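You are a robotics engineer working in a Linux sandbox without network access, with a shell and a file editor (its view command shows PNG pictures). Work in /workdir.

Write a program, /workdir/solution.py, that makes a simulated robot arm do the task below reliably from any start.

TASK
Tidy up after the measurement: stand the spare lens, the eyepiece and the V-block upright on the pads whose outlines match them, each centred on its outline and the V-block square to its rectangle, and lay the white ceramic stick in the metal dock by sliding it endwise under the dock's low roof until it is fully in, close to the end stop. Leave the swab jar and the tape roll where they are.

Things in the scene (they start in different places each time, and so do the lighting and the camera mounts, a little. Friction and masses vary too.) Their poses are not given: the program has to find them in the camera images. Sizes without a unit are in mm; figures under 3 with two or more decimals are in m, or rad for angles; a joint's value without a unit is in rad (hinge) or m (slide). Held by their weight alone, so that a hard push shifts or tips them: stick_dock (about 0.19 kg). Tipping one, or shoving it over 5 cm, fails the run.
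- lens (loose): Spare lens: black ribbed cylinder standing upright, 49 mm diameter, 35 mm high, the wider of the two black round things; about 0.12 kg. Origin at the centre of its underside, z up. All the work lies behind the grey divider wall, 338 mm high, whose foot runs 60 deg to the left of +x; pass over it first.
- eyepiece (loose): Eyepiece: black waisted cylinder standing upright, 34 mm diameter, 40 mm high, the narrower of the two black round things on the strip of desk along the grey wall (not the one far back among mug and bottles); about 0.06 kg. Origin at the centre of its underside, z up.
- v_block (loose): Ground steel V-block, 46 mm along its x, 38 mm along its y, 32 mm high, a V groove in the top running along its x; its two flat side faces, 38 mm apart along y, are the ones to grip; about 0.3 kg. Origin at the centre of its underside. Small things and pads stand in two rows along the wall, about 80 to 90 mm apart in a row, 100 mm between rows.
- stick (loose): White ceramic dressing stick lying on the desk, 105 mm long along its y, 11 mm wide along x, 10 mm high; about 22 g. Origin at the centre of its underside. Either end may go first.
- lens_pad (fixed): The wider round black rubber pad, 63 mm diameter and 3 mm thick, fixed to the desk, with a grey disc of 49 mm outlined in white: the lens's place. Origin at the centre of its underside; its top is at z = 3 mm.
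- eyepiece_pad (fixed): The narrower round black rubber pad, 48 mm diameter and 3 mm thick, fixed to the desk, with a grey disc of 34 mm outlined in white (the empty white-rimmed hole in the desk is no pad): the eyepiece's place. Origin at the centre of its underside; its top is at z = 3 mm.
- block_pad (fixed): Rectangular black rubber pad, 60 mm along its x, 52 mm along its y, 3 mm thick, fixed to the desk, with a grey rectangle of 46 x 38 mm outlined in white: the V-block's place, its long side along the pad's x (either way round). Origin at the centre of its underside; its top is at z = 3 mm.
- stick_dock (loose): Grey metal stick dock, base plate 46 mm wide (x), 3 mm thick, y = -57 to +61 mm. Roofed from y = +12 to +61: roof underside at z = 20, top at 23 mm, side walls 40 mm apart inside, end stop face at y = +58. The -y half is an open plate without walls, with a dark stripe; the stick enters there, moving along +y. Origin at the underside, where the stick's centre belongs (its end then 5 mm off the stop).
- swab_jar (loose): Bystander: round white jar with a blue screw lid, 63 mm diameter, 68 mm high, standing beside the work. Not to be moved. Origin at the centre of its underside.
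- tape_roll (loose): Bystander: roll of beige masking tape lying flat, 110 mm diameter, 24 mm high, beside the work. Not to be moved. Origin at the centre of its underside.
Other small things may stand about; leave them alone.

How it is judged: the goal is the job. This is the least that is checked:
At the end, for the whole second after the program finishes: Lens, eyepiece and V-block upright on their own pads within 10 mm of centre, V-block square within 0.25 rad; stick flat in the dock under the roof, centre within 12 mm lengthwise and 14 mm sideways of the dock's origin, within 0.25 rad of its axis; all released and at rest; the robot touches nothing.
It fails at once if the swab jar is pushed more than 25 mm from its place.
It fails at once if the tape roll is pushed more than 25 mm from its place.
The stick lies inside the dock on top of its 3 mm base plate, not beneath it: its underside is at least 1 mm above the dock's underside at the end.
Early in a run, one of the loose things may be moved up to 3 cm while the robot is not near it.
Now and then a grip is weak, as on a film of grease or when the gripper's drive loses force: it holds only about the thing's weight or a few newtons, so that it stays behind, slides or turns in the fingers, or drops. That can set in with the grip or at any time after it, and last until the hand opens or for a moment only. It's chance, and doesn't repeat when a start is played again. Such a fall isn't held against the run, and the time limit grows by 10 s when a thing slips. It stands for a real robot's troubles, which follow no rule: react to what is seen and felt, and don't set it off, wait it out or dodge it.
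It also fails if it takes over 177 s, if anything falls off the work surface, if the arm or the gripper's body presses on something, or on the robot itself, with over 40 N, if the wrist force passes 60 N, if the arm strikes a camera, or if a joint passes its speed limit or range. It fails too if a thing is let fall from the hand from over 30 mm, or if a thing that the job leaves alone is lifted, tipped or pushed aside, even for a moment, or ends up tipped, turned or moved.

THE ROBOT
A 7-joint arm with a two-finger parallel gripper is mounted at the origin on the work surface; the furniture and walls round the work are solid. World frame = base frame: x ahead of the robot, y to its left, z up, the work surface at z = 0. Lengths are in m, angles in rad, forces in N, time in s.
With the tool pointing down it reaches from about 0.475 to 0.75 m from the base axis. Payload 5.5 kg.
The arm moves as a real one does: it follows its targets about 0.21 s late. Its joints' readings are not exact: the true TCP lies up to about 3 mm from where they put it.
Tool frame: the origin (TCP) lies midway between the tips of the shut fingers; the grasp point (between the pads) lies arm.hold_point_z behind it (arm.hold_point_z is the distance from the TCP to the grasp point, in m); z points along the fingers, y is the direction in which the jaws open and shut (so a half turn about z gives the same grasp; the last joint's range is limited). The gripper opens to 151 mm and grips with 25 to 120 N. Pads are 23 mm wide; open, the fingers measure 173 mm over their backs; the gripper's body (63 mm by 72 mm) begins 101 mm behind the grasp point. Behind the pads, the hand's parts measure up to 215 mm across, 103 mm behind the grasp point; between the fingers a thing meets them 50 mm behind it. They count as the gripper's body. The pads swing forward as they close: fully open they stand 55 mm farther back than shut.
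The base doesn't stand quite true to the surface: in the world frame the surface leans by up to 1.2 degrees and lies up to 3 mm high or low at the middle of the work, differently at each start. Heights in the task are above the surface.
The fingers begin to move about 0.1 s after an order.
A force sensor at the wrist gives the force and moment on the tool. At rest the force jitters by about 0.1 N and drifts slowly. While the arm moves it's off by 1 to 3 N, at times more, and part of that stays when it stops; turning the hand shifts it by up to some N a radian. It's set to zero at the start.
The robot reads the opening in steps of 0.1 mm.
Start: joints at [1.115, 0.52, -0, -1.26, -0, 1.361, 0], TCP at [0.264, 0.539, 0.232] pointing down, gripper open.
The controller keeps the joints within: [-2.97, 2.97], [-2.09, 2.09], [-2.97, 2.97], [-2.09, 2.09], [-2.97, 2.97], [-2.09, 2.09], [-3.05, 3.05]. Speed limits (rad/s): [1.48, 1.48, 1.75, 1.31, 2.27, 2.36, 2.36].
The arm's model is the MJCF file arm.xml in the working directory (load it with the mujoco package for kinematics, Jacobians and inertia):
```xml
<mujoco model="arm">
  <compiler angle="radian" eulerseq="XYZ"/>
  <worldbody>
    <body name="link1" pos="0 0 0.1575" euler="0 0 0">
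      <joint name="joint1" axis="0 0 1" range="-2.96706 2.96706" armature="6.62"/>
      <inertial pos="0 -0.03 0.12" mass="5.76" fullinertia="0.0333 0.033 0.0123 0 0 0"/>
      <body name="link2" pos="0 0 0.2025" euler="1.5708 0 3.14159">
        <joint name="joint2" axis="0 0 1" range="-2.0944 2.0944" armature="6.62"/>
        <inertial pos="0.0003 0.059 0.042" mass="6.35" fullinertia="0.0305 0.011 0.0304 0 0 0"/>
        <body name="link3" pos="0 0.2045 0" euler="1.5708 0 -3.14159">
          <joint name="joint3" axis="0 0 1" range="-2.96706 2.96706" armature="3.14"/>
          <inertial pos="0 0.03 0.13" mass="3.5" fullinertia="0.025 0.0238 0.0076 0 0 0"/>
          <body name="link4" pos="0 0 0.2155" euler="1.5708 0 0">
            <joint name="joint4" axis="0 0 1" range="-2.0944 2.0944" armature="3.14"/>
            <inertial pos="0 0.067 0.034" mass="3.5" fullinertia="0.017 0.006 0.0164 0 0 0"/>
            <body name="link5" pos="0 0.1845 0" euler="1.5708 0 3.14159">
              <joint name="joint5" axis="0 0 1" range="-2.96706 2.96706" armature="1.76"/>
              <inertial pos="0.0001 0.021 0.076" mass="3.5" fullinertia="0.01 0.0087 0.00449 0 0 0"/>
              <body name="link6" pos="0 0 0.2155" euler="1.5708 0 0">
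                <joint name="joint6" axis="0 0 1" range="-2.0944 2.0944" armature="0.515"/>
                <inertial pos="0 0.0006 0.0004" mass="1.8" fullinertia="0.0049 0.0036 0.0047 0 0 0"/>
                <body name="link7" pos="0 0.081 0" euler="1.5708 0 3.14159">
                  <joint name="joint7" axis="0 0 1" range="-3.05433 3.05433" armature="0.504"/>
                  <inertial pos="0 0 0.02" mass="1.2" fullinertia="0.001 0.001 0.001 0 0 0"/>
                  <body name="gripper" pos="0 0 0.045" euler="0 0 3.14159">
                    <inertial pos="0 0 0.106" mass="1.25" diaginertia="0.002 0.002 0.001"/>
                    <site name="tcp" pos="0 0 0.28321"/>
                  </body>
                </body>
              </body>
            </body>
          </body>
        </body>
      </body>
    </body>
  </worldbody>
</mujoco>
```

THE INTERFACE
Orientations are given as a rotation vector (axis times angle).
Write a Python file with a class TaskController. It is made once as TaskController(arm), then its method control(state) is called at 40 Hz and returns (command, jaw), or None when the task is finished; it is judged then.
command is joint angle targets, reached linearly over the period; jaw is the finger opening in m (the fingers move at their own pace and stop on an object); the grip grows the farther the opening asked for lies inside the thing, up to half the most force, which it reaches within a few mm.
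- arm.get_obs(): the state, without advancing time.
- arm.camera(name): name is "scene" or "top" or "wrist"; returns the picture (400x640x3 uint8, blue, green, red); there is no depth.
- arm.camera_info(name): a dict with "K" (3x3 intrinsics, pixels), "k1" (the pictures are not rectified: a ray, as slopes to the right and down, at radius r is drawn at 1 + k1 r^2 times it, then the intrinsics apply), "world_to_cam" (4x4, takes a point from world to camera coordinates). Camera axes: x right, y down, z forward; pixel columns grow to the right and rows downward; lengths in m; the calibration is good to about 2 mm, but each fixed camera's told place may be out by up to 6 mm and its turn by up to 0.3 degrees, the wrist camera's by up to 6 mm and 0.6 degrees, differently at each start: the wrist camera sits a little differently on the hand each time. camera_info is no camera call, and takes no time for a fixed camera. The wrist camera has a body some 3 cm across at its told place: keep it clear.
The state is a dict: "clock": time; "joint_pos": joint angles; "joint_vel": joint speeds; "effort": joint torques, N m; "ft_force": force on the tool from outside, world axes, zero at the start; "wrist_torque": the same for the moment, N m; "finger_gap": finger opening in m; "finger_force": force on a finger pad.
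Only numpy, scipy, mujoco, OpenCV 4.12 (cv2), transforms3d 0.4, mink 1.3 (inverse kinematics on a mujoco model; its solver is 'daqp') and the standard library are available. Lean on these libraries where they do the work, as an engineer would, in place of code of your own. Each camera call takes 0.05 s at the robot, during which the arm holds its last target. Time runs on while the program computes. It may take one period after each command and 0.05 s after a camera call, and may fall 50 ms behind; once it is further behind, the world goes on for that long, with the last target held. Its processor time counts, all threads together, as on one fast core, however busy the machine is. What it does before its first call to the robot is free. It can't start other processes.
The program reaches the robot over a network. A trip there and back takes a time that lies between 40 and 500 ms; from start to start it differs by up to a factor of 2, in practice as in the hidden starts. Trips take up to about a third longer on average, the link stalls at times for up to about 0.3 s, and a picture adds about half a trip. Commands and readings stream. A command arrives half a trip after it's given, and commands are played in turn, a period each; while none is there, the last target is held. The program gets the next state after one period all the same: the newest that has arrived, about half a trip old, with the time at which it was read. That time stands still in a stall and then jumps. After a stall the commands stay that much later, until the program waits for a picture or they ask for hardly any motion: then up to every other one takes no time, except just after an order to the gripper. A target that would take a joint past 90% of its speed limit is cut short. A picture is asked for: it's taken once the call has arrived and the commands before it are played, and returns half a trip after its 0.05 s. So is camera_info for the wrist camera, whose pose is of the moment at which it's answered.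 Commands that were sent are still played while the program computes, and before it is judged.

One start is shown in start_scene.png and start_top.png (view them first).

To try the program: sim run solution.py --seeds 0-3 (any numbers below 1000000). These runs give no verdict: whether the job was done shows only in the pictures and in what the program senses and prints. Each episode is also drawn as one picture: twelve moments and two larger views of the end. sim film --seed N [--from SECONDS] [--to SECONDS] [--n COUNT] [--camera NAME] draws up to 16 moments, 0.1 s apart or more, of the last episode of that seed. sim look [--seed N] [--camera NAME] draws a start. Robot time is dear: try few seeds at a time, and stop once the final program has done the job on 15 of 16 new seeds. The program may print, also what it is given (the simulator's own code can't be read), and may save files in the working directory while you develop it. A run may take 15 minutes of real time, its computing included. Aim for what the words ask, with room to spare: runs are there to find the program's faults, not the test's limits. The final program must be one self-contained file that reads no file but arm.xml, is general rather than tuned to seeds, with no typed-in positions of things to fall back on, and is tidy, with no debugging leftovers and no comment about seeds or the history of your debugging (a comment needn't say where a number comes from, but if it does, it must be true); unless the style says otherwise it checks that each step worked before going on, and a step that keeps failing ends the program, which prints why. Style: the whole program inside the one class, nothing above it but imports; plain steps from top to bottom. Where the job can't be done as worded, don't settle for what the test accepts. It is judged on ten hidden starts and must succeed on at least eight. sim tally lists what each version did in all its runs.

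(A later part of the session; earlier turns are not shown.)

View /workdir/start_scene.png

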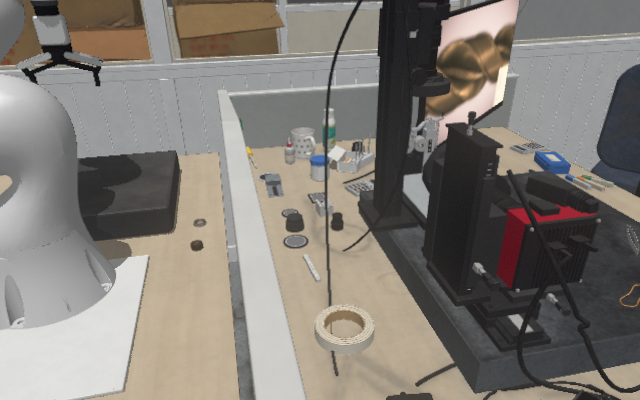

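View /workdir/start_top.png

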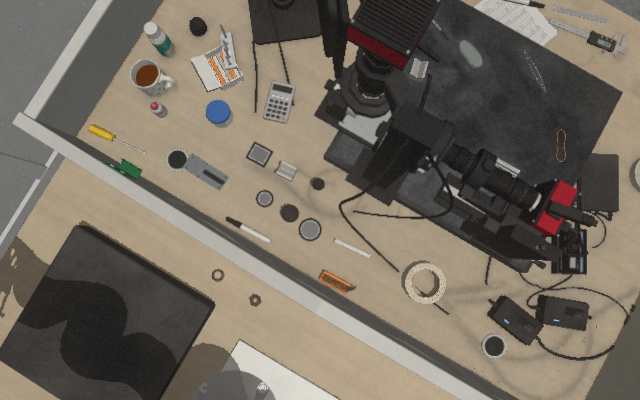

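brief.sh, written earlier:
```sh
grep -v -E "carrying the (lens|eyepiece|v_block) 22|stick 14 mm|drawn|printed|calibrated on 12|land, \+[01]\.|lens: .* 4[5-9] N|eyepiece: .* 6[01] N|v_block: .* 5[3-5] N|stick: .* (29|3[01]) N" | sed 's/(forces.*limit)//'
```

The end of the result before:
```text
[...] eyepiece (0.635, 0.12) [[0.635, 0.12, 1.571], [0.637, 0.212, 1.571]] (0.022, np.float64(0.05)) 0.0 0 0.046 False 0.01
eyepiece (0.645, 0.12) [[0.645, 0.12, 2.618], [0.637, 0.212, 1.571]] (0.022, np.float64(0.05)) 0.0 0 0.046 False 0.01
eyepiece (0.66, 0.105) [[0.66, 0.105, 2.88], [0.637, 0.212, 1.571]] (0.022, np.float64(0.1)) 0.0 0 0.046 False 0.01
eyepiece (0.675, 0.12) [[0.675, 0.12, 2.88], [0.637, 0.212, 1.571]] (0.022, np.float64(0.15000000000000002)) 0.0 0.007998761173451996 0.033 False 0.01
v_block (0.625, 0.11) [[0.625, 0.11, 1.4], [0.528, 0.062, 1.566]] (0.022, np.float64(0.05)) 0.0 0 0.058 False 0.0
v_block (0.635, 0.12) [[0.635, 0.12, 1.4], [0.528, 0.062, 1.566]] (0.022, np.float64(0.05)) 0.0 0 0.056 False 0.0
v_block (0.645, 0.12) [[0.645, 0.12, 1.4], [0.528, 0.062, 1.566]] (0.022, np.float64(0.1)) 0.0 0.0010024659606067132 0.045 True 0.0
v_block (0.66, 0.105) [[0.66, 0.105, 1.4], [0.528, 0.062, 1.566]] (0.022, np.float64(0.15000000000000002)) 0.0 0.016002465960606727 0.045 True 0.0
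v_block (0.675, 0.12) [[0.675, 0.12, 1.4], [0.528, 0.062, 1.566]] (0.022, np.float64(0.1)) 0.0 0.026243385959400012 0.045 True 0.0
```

```bash
cd /workdir && sim run solution.py --seeds 200 | tee log
```

```text
seed 200: ran (150.19 s, 4.71 s of it while the program computed)
  peaks (forces smoothed over 0.04 s; joint_speed as a share of its limit): {'wrist_N': 18.24, 'joint_speed': 0.65}
  printed:
      15.7 s  camera calibrated on 12 sightings, misfit 0.1 mm
      26.6 s  desk felt +4.0 mm from where it was expected
      39.2 s  desk felt +1.2 mm from where it was expected
      48.3 s  lens: fingers shut to 40.5 mm with 50 N
      48.3 s  carrying the lens 22 mm above the desk
      58.8 s  lens felt to land, -1.3 mm from the expected height
      61.9 s  lens at (+0.9, -0.7) mm, +0.00 rad from the lens_pad
      68.1 s  v_block: fingers shut to 43.6 mm with 60 N
      68.1 s  drawing the v_block away from the machine
      77.2 s  v_block: fingers shut to 35.6 mm with 56 N
      77.2 s  carrying the v_block 22 mm above the desk
      87.4 s  v_block felt to land, -1.5 mm from the expected height
      90.8 s  v_block at (-0.2, +1.3) mm, -0.00 rad from the block_pad
      96.6 s  eyepiece: fingers shut to 25.0 mm with 60 N
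      96.6 s  carrying the eyepiece 22 mm above the desk
     108.2 s  eyepiece felt to land, -1.3 mm from the expected height
     111.3 s  eyepiece at (-0.2, -0.3) mm, +0.00 rad from the eyepiece_pad
     120.8 s  stick: fingers shut to 7.8 mm with 30 N
     120.8 s  carrying the stick 14 mm above the desk
     132.7 s  stick felt to land, +0.2 mm from the expected height
     139.5 s  stick: fingers shut to 7.8 mm with 29 N
     145.3 s  stick at (-1.4, +2.1) mm, +0.01 rad from the dock
     148.4 s  done: everything is in its place
seed 200 drawn, picture: /workdir/pics/film_47_200.png
1 run
```

View /workdir/pics/film_47_200.png

```bash
cd /workdir && awk 'length>120' solution.py; python -m pyflakes solution.py 2>&1 | head; sim run solution.py --seeds 400-403 | tee log400 | sh brief.sh
```

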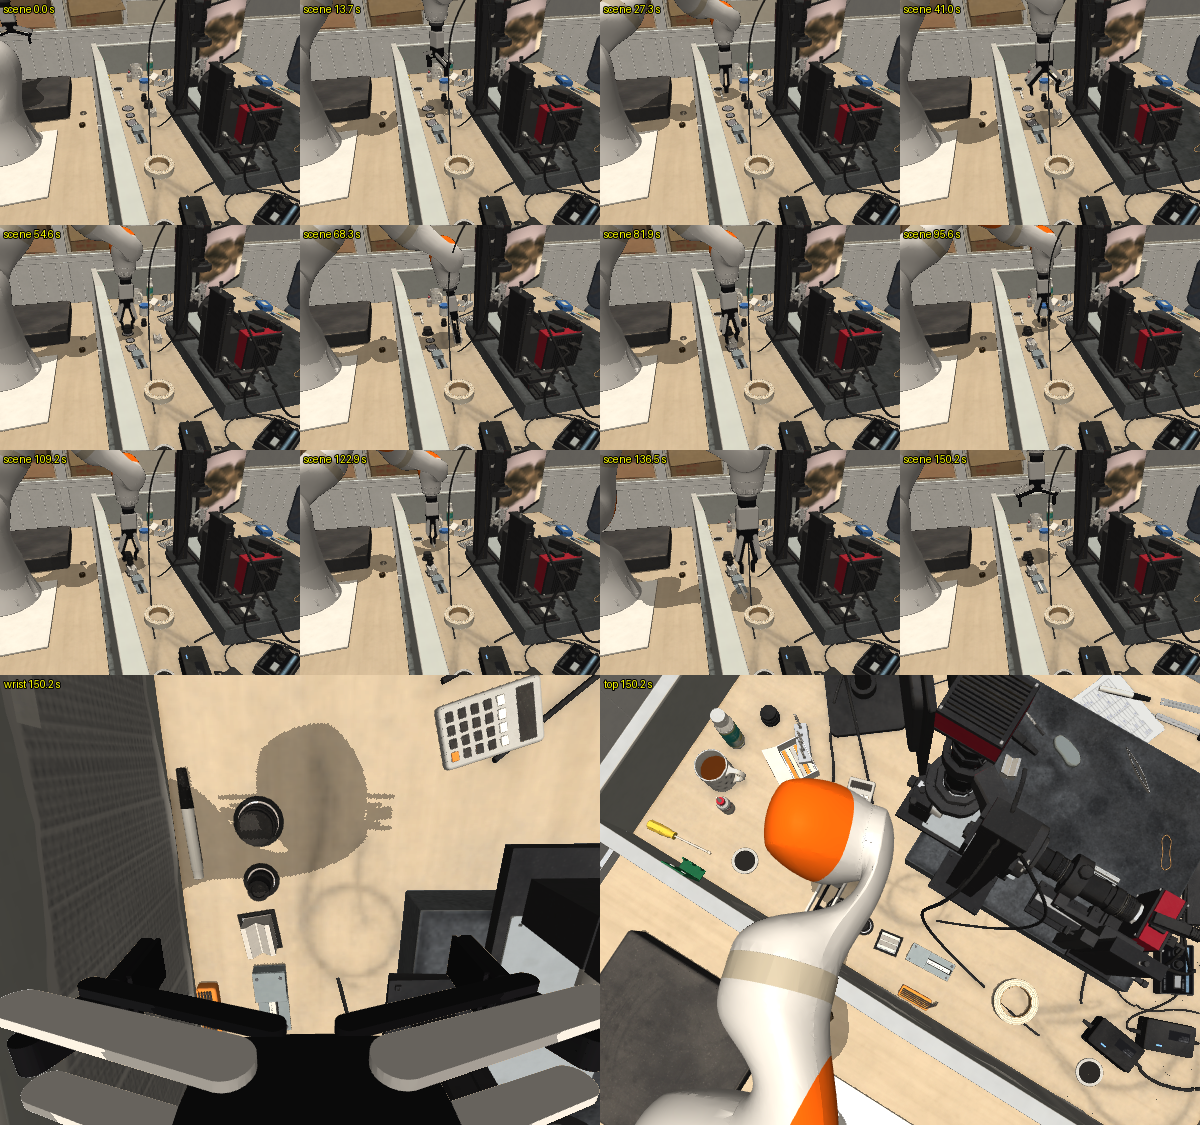

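```text
seed 400: ran (137.78 s, 4.95 s of it while the program computed)
  peaks : {'wrist_N': 20.48, 'joint_speed': 0.65}
      26.3 s  desk felt +4.8 mm from where it was expected
      39.4 s  desk felt +0.1 mm from where it was expected
      62.0 s  eyepiece at (-1.5, +0.8) mm, +0.00 rad from the eyepiece_pad
      79.7 s  lens at (+0.1, +0.1) mm, +0.00 rad from the lens_pad
      98.9 s  v_block at (-0.1, +0.6) mm, -0.01 rad from the block_pad
     108.4 s  carrying the stick 50 mm above the desk
     132.8 s  stick at (-0.7, +2.4) mm, +0.03 rad from the dock
     136.0 s  done: everything is in its place
seed 401: ran (128.37 s, 4.82 s of it while the program computed)
  peaks : {'wrist_N': 22.4, 'joint_speed': 0.65}
      26.1 s  desk felt +1.2 mm from where it was expected
      38.5 s  desk felt -0.8 mm from where it was expected
      58.8 s  v_block at (+0.0, -0.1) mm, +0.00 rad from the block_pad
      77.5 s  lens at (-2.8, +0.7) mm, +0.00 rad from the lens_pad
      93.6 s  eyepiece at (-0.8, -0.1) mm, +0.00 rad from the eyepiece_pad
     124.6 s  stick at (-1.0, +2.5) mm, +0.00 rad from the dock
     126.8 s  done: everything is in its place
seed 402: ran (142.96 s, 4.81 s of it while the program computed)
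  peaks : {'wrist_N': 19.62, 'joint_speed': 0.65}
      28.3 s  desk felt +2.9 mm from where it was expected
      40.4 s  desk felt +2.3 mm from where it was expected
      49.9 s  lens: fingers shut to 40.5 mm with 50 N
      60.8 s  lens felt to land, -0.9 mm from the expected height
      63.9 s  lens at (+0.7, +1.0) mm, +0.00 rad from the lens_pad
      79.6 s  eyepiece felt to land, -0.5 mm from the expected height
      82.8 s  eyepiece at (-0.5, +1.5) mm, +0.00 rad from the eyepiece_pad
      99.1 s  v_block felt to land, -1.0 mm from the expected height
     102.3 s  v_block at (-0.7, +0.0) mm, -0.01 rad from the block_pad
     132.0 s  stick: fingers shut to 8.8 mm with 22 N
     137.9 s  stick at (-0.7, +1.0) mm, -0.01 rad from the dock
     141.2 s  done: everything is in its place
seed 403: ran (154.57 s, 4.83 s of it while the program computed)
  peaks : {'wrist_N': 23.91, 'joint_speed': 0.65}
      31.0 s  desk felt +0.3 mm from where it was expected
      44.1 s  desk felt +1.4 mm from where it was expected
      66.8 s  v_block at (+0.0, -0.6) mm, +0.00 rad from the block_pad
      74.4 s  lens slipped from the fingers
      94.0 s  lens at (+0.4, +0.1) mm, +0.00 rad from the lens_pad
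     113.5 s  eyepiece at (+0.5, -0.1) mm, +0.00 rad from the eyepiece_pad
     123.8 s  carrying the stick 29 mm above the desk
     149.5 s  stick at (-0.1, +1.6) mm, +0.03 rad from the dock
     152.8 s  done: everything is in its place
4 run
```

```bash
cd /workdir && sim run solution.py --seeds 404-407 | tee log404 | sh brief.sh
```

```text
seed 404: ran (136.24 s, 5.05 s of it while the program computed)
  peaks : {'wrist_N': 25.71, 'joint_speed': 0.65}
      27.9 s  desk felt +1.4 mm from where it was expected
      42.1 s  desk felt -2.4 mm from where it was expected
      60.0 s  eyepiece felt to land, +2.0 mm from the expected height
      63.2 s  eyepiece at (+0.1, -0.1) mm, +0.00 rad from the eyepiece_pad
      80.2 s  v_block at (-0.6, +0.7) mm, -0.01 rad from the block_pad
      85.6 s  lens: fingers shut to 40.5 mm with 50 N
      95.6 s  lens felt to land, -0.3 mm from the expected height
      98.6 s  lens at (+1.4, +0.8) mm, +0.00 rad from the lens_pad
     132.2 s  stick at (-0.8, +2.6) mm, -0.01 rad from the dock
     134.6 s  done: everything is in its place
seed 405: ran (76.78 s, 4.19 s of it while the program computed)
  peaks : {'wrist_N': 18.63, 'joint_speed': 0.71}
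      28.0 s  desk felt +0.5 mm from where it was expected
      41.6 s  desk felt -0.6 mm from where it was expected
      47.3 s  lens is not seen clearly where it was expected
      52.4 s  lens: fingers shut to 40.2 mm with 42 N
      61.5 s  lens felt to land, +2.8 mm from the expected height
      65.0 s  lens at (-0.7, +0.2) mm, +0.00 rad from the lens_pad
      66.8 s  eyepiece is not seen clearly where it was expected
      68.7 s  eyepiece is not seen clearly where it was expected
      70.8 s  eyepiece is not seen clearly where it was expected
      73.0 s  eyepiece is not seen clearly where it was expected
      75.2 s  eyepiece is not seen clearly where it was expected
      75.2 s  stopped: the eyepiece cannot be found standing on the desk
seed 406: ran (127.13 s, 4.81 s of it while the program computed)
  peaks : {'wrist_N': 22.35, 'joint_speed': 0.65}
      24.1 s  desk felt +5.3 mm from where it was expected
      36.0 s  desk felt +0.5 mm from where it was expected
      56.4 s  v_block at (-1.4, -0.3) mm, -0.00 rad from the block_pad
      72.6 s  eyepiece at (+0.4, +0.3) mm, +0.00 rad from the eyepiece_pad
      91.1 s  lens at (+0.9, +0.4) mm, +0.00 rad from the lens_pad
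     123.1 s  stick at (-0.9, +2.2) mm, +0.00 rad from the dock
     125.5 s  done: everything is in its place
seed 407: ran (133.63 s, 4.72 s of it while the program computed)
  peaks : {'wrist_N': 22.96, 'joint_speed': 0.65}
      29.3 s  desk felt -0.5 mm from where it was expected
      42.6 s  desk felt -0.3 mm from where it was expected
      63.6 s  lens at (-1.4, -0.3) mm, +0.00 rad from the lens_pad
      81.0 s  v_block at (+0.3, -1.2) mm, +0.00 rad from the block_pad
      93.2 s  eyepiece felt to land, +5.5 mm from the expected height
      96.3 s  eyepiece at (+0.1, -0.9) mm, +0.00 rad from the eyepiece_pad
     129.6 s  stick at (-1.1, +2.0) mm, +0.04 rad from the dock
     131.9 s  done: everything is in its place
4 run
```

```bash
cd /workdir && grep drawn log404; sim film --seed 405 --from 44 --to 75 --n 12 --camera wrist; cat devtail.py >/dev/null; cat solution.py devtail.py > dev.py; sim run dev.py --seeds 405 | tail -12; cat show.py rp.py
```

```text
seed 404 drawn, picture: /workdir/pics/film_55_404.png
seed 405 drawn, picture: /workdir/pics/film_55_405.png
seed 406 drawn, picture: /workdir/pics/film_55_406.png
seed 407 drawn, picture: /workdir/pics/film_55_407.png
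picture: /workdir/pics/part_7_405.png
      52.1 s  carrying the lens 22 mm above the desk
      61.1 s  lens felt to land, +2.9 mm from the expected height
      64.6 s  lens at (-0.6, -0.0) mm, +0.00 rad from the lens_pad
      66.4 s  eyepiece is not seen clearly where it was expected
      68.3 s  eyepiece is not seen clearly where it was expected
      70.3 s  eyepiece is not seen clearly where it was expected
      72.5 s  eyepiece is not seen clearly where it was expected
      74.8 s  eyepiece is not seen clearly where it was expected
      74.8 s  stopped: the eyepiece cannot be found standing on the desk
    d/r230884_4000.pkl
seed 405 drawn, picture: /workdir/pics/film_56_405.png
1 run
from off import *
import sys
P,L=pickle.load(open(sys.argv[1],'rb'));c=TC(None);ims=[]
idx=[int(a) for a in sys.argv[2:]] or range(len(P))
for i in idx:
    p=P[i];c.poses=p['after'] or p['before'];c.plane=p['plane']
    print(i,'t%.1f'%p['t'],' | '.join('%s %s m%.2f s%.2f'%(n,np.round(q*[1e3,1e3,57.3],1),m,s) for n,q,m,s in p['m'][-9:]))
    im=draw(c,{'frame':p['frame'],**p['info']},p['im'],1.5)[:400,280:680].copy();cv2.putText(im,'%d t%.0f'%(i,p['t']),(5,20),0,.6,(255,0,0),2);ims.append(im)
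ims=ims[-20:];ims+=[ims[0]*0]*(-len(ims)%4)
cv2.imwrite('o1.png',np.vstack([np.hstack(ims[i:i+4]) for i in range(0,len(ims),4)]))
from off import *
import sys
class D(TC):
    def match(s,view,name,low,high,yaws,cell):
        r=super().match(view,name,low,high,yaws,cell)
        if cell<.002 and r[2]>=.9:
            t=''
            if name in s.HOME and s.HOME[name] in s.poses:
                old=s.poses.get(name);s.poses[name]=r[0];o=np.array(s.offset(name))*[1e3,1e3,57.3]
                if old is None: del s.poses[name]
                else: s.poses[name]=old
                if np.hypot(*o[:2])<12:t='@(%.1f,%.1f,%.0f)'%tuple(o)
            s.out.append('%s%s %.2f'%(name,t,r[1]))
        return r
c=D(None)
for f in sys.argv[1:]:
    P,L=pickle.load(open(f,'rb'));print(f)
    for i,p in enumerate(P):
        c.out=[];c.poses={k:v.copy() for k,v in p['before'].items()};c.plane=p['plane'];t=time.time()
        v=c.make_view(p['im'],p['info'],p['frame'],p['mask']);t=time.time()-t
        if i==0:[c.locate(v,n,None) for n in c.SOLIDS]
        elif i<5:c.sight_pads({**v,'hand':0})
        else:c.locate_loose(v)
        print(' ',i,' | '.join(c.out))
print(t)
```

View /workdir/pics/part_7_405.png

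```bash
cd /workdir && python show.py d/r230884_4000.pkl
```

View /workdir/o1.png

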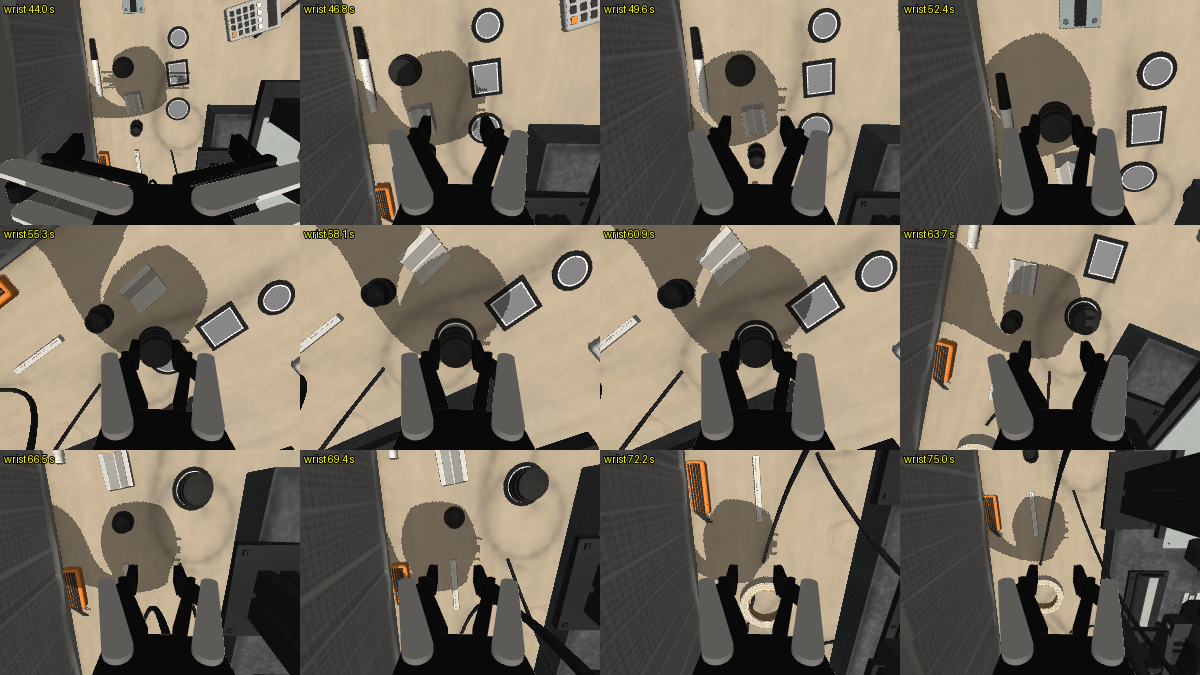

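```text
0 t0.0 block_pad [639.9 201.4 -81.2] m0.79 s1.00 | eyepiece_pad [636.5 280.8   0. ] m0.77 s1.00 | hole [511.1 481.5   0. ] m0.89 s1.00 | dock [535.  386.    2.5] m0.91 s1.00 | jar [677.  438.4   0. ] m0.79 s1.00 | lens [526.9 212.4   0. ] m0.87 s1.00 | eyepiece [538.6  61.6   0. ] m0.84 s1.00 | v_block [534.5 133.  -79. ] m0.88 s1.00 | stick [542.5 -65.9   5.1] m0.79 s1.00
1 t6.7 lens_pad [637.5 122.8   0. ] m0.89 s1.00 | block_pad [631.5 215.  -81.7] m0.86 s1.00 | eyepiece_pad [629. 295.   0.] m0.84 s1.00 | lens [502.8 227.7   0. ] m0.87 s1.00 | eyepiece [529.2  75.    0. ] m0.87 s1.00 | v_block [525.3 147.  -79.9] m0.89 s1.00
2 t9.6 
3 t12.4 
4 t15.3 lens_pad [641.7 119.2   0. ] m0.91 s1.00 | block_pad [636.2 211.2 -81.5] m0.91 s1.00 | eyepiece_pad [633.1 290.6   0. ] m0.90 s1.00 | hole [509.2 491.9   0. ] m0.90 s0.98 | dock [532.6 396.2   2.2] m0.92 s1.00 | jar [674.8 449.7   0. ] m0.88 s0.96 | lens [507.4 223.8   0. ] m0.87 s1.00 | eyepiece [533.7  71.6   0. ] m0.86 s1.00 | v_block [529.9 143.3 -79.8] m0.89 s1.00
5 t18.0 dock [531.7 397.    1.9] m0.90 s1.00
6 t32.8 stick [539.2 -55.1   4.3] m0.81 s1.00
7 t44.6 dock [531.8 397.3   1.7] m0.92 s0.33 | lens [510.2 227.9   0. ] m-0.49 s1.00 | eyepiece [533.4  71.8   0. ] m0.82 s1.00 | v_block [529.5 143.6 -79.7] m0.84 s1.00
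8 t47.0 lens [507.6 224.6   0. ] m-0.05 s1.00 | lens [530.3 144.9   0. ] m0.64 s0.13
9 t48.8 lens [507.6 226.4   0. ] m0.65 s1.00 | eyepiece [534.7  71.6   0. ] m0.91 s0.72 | v_block [530.6 143.1 -79.6] m0.84 s1.00
10 t64.6 lens_pad [643.1 119.5   0. ] m0.80 s1.00 | lens [642.5 119.5   0. ] m0.88 s1.00 | eyepiece [535.3  71.3   0. ] m0.84 s0.85 | v_block [531.7 143.2 -79.3] m0.86 s1.00
11 t66.4 lens_pad [643.6 119.5   0. ] m0.80 s1.00 | lens [642.5 118.7   0. ] m0.90 s1.00 | eyepiece [538.1  72.3   0. ] m-0.32 s1.00 | v_block [531.9 143.5 -79.4] m0.89 s0.98 | eyepiece [469.8 -77.    0. ] m0.00 s0.00
12 t68.3 lens_pad [643.6 119.5   0. ] m0.79 s1.00 | lens [642.3 118.4   0. ] m0.86 s1.00 | eyepiece [536.1  70.9   0. ] m0.49 s1.00 | v_block [531.9 142.9 -79.2] m0.95 s0.98
13 t70.3 lens_pad [643.6 119.9   0. ] m0.75 s0.40 | lens [643.8 117.6   0. ] m0.78 s0.34 | eyepiece [533.8  70.8   0. ] m-0.31 s1.00 | stick [538.5 -55.3   3.9] m0.70 s0.58 | eyepiece [648.  -47.2   0. ] m0.90 s0.86
14 t72.5 eyepiece [609.1   4.4   0. ] m-0.09 s0.17 | stick [539.2 -54.2   4.8] m0.81 s0.98 | eyepiece [498.6  16.3   0. ] m0.00 s0.00
15 t74.8 eyepiece [669.5 -94.1   0. ] m-0.51 s1.00 | stick [538.1 -54.1   4.7] m0.70 s1.00 | eyepiece [535.5  72.6   0. ] m0.67 s0.67
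```

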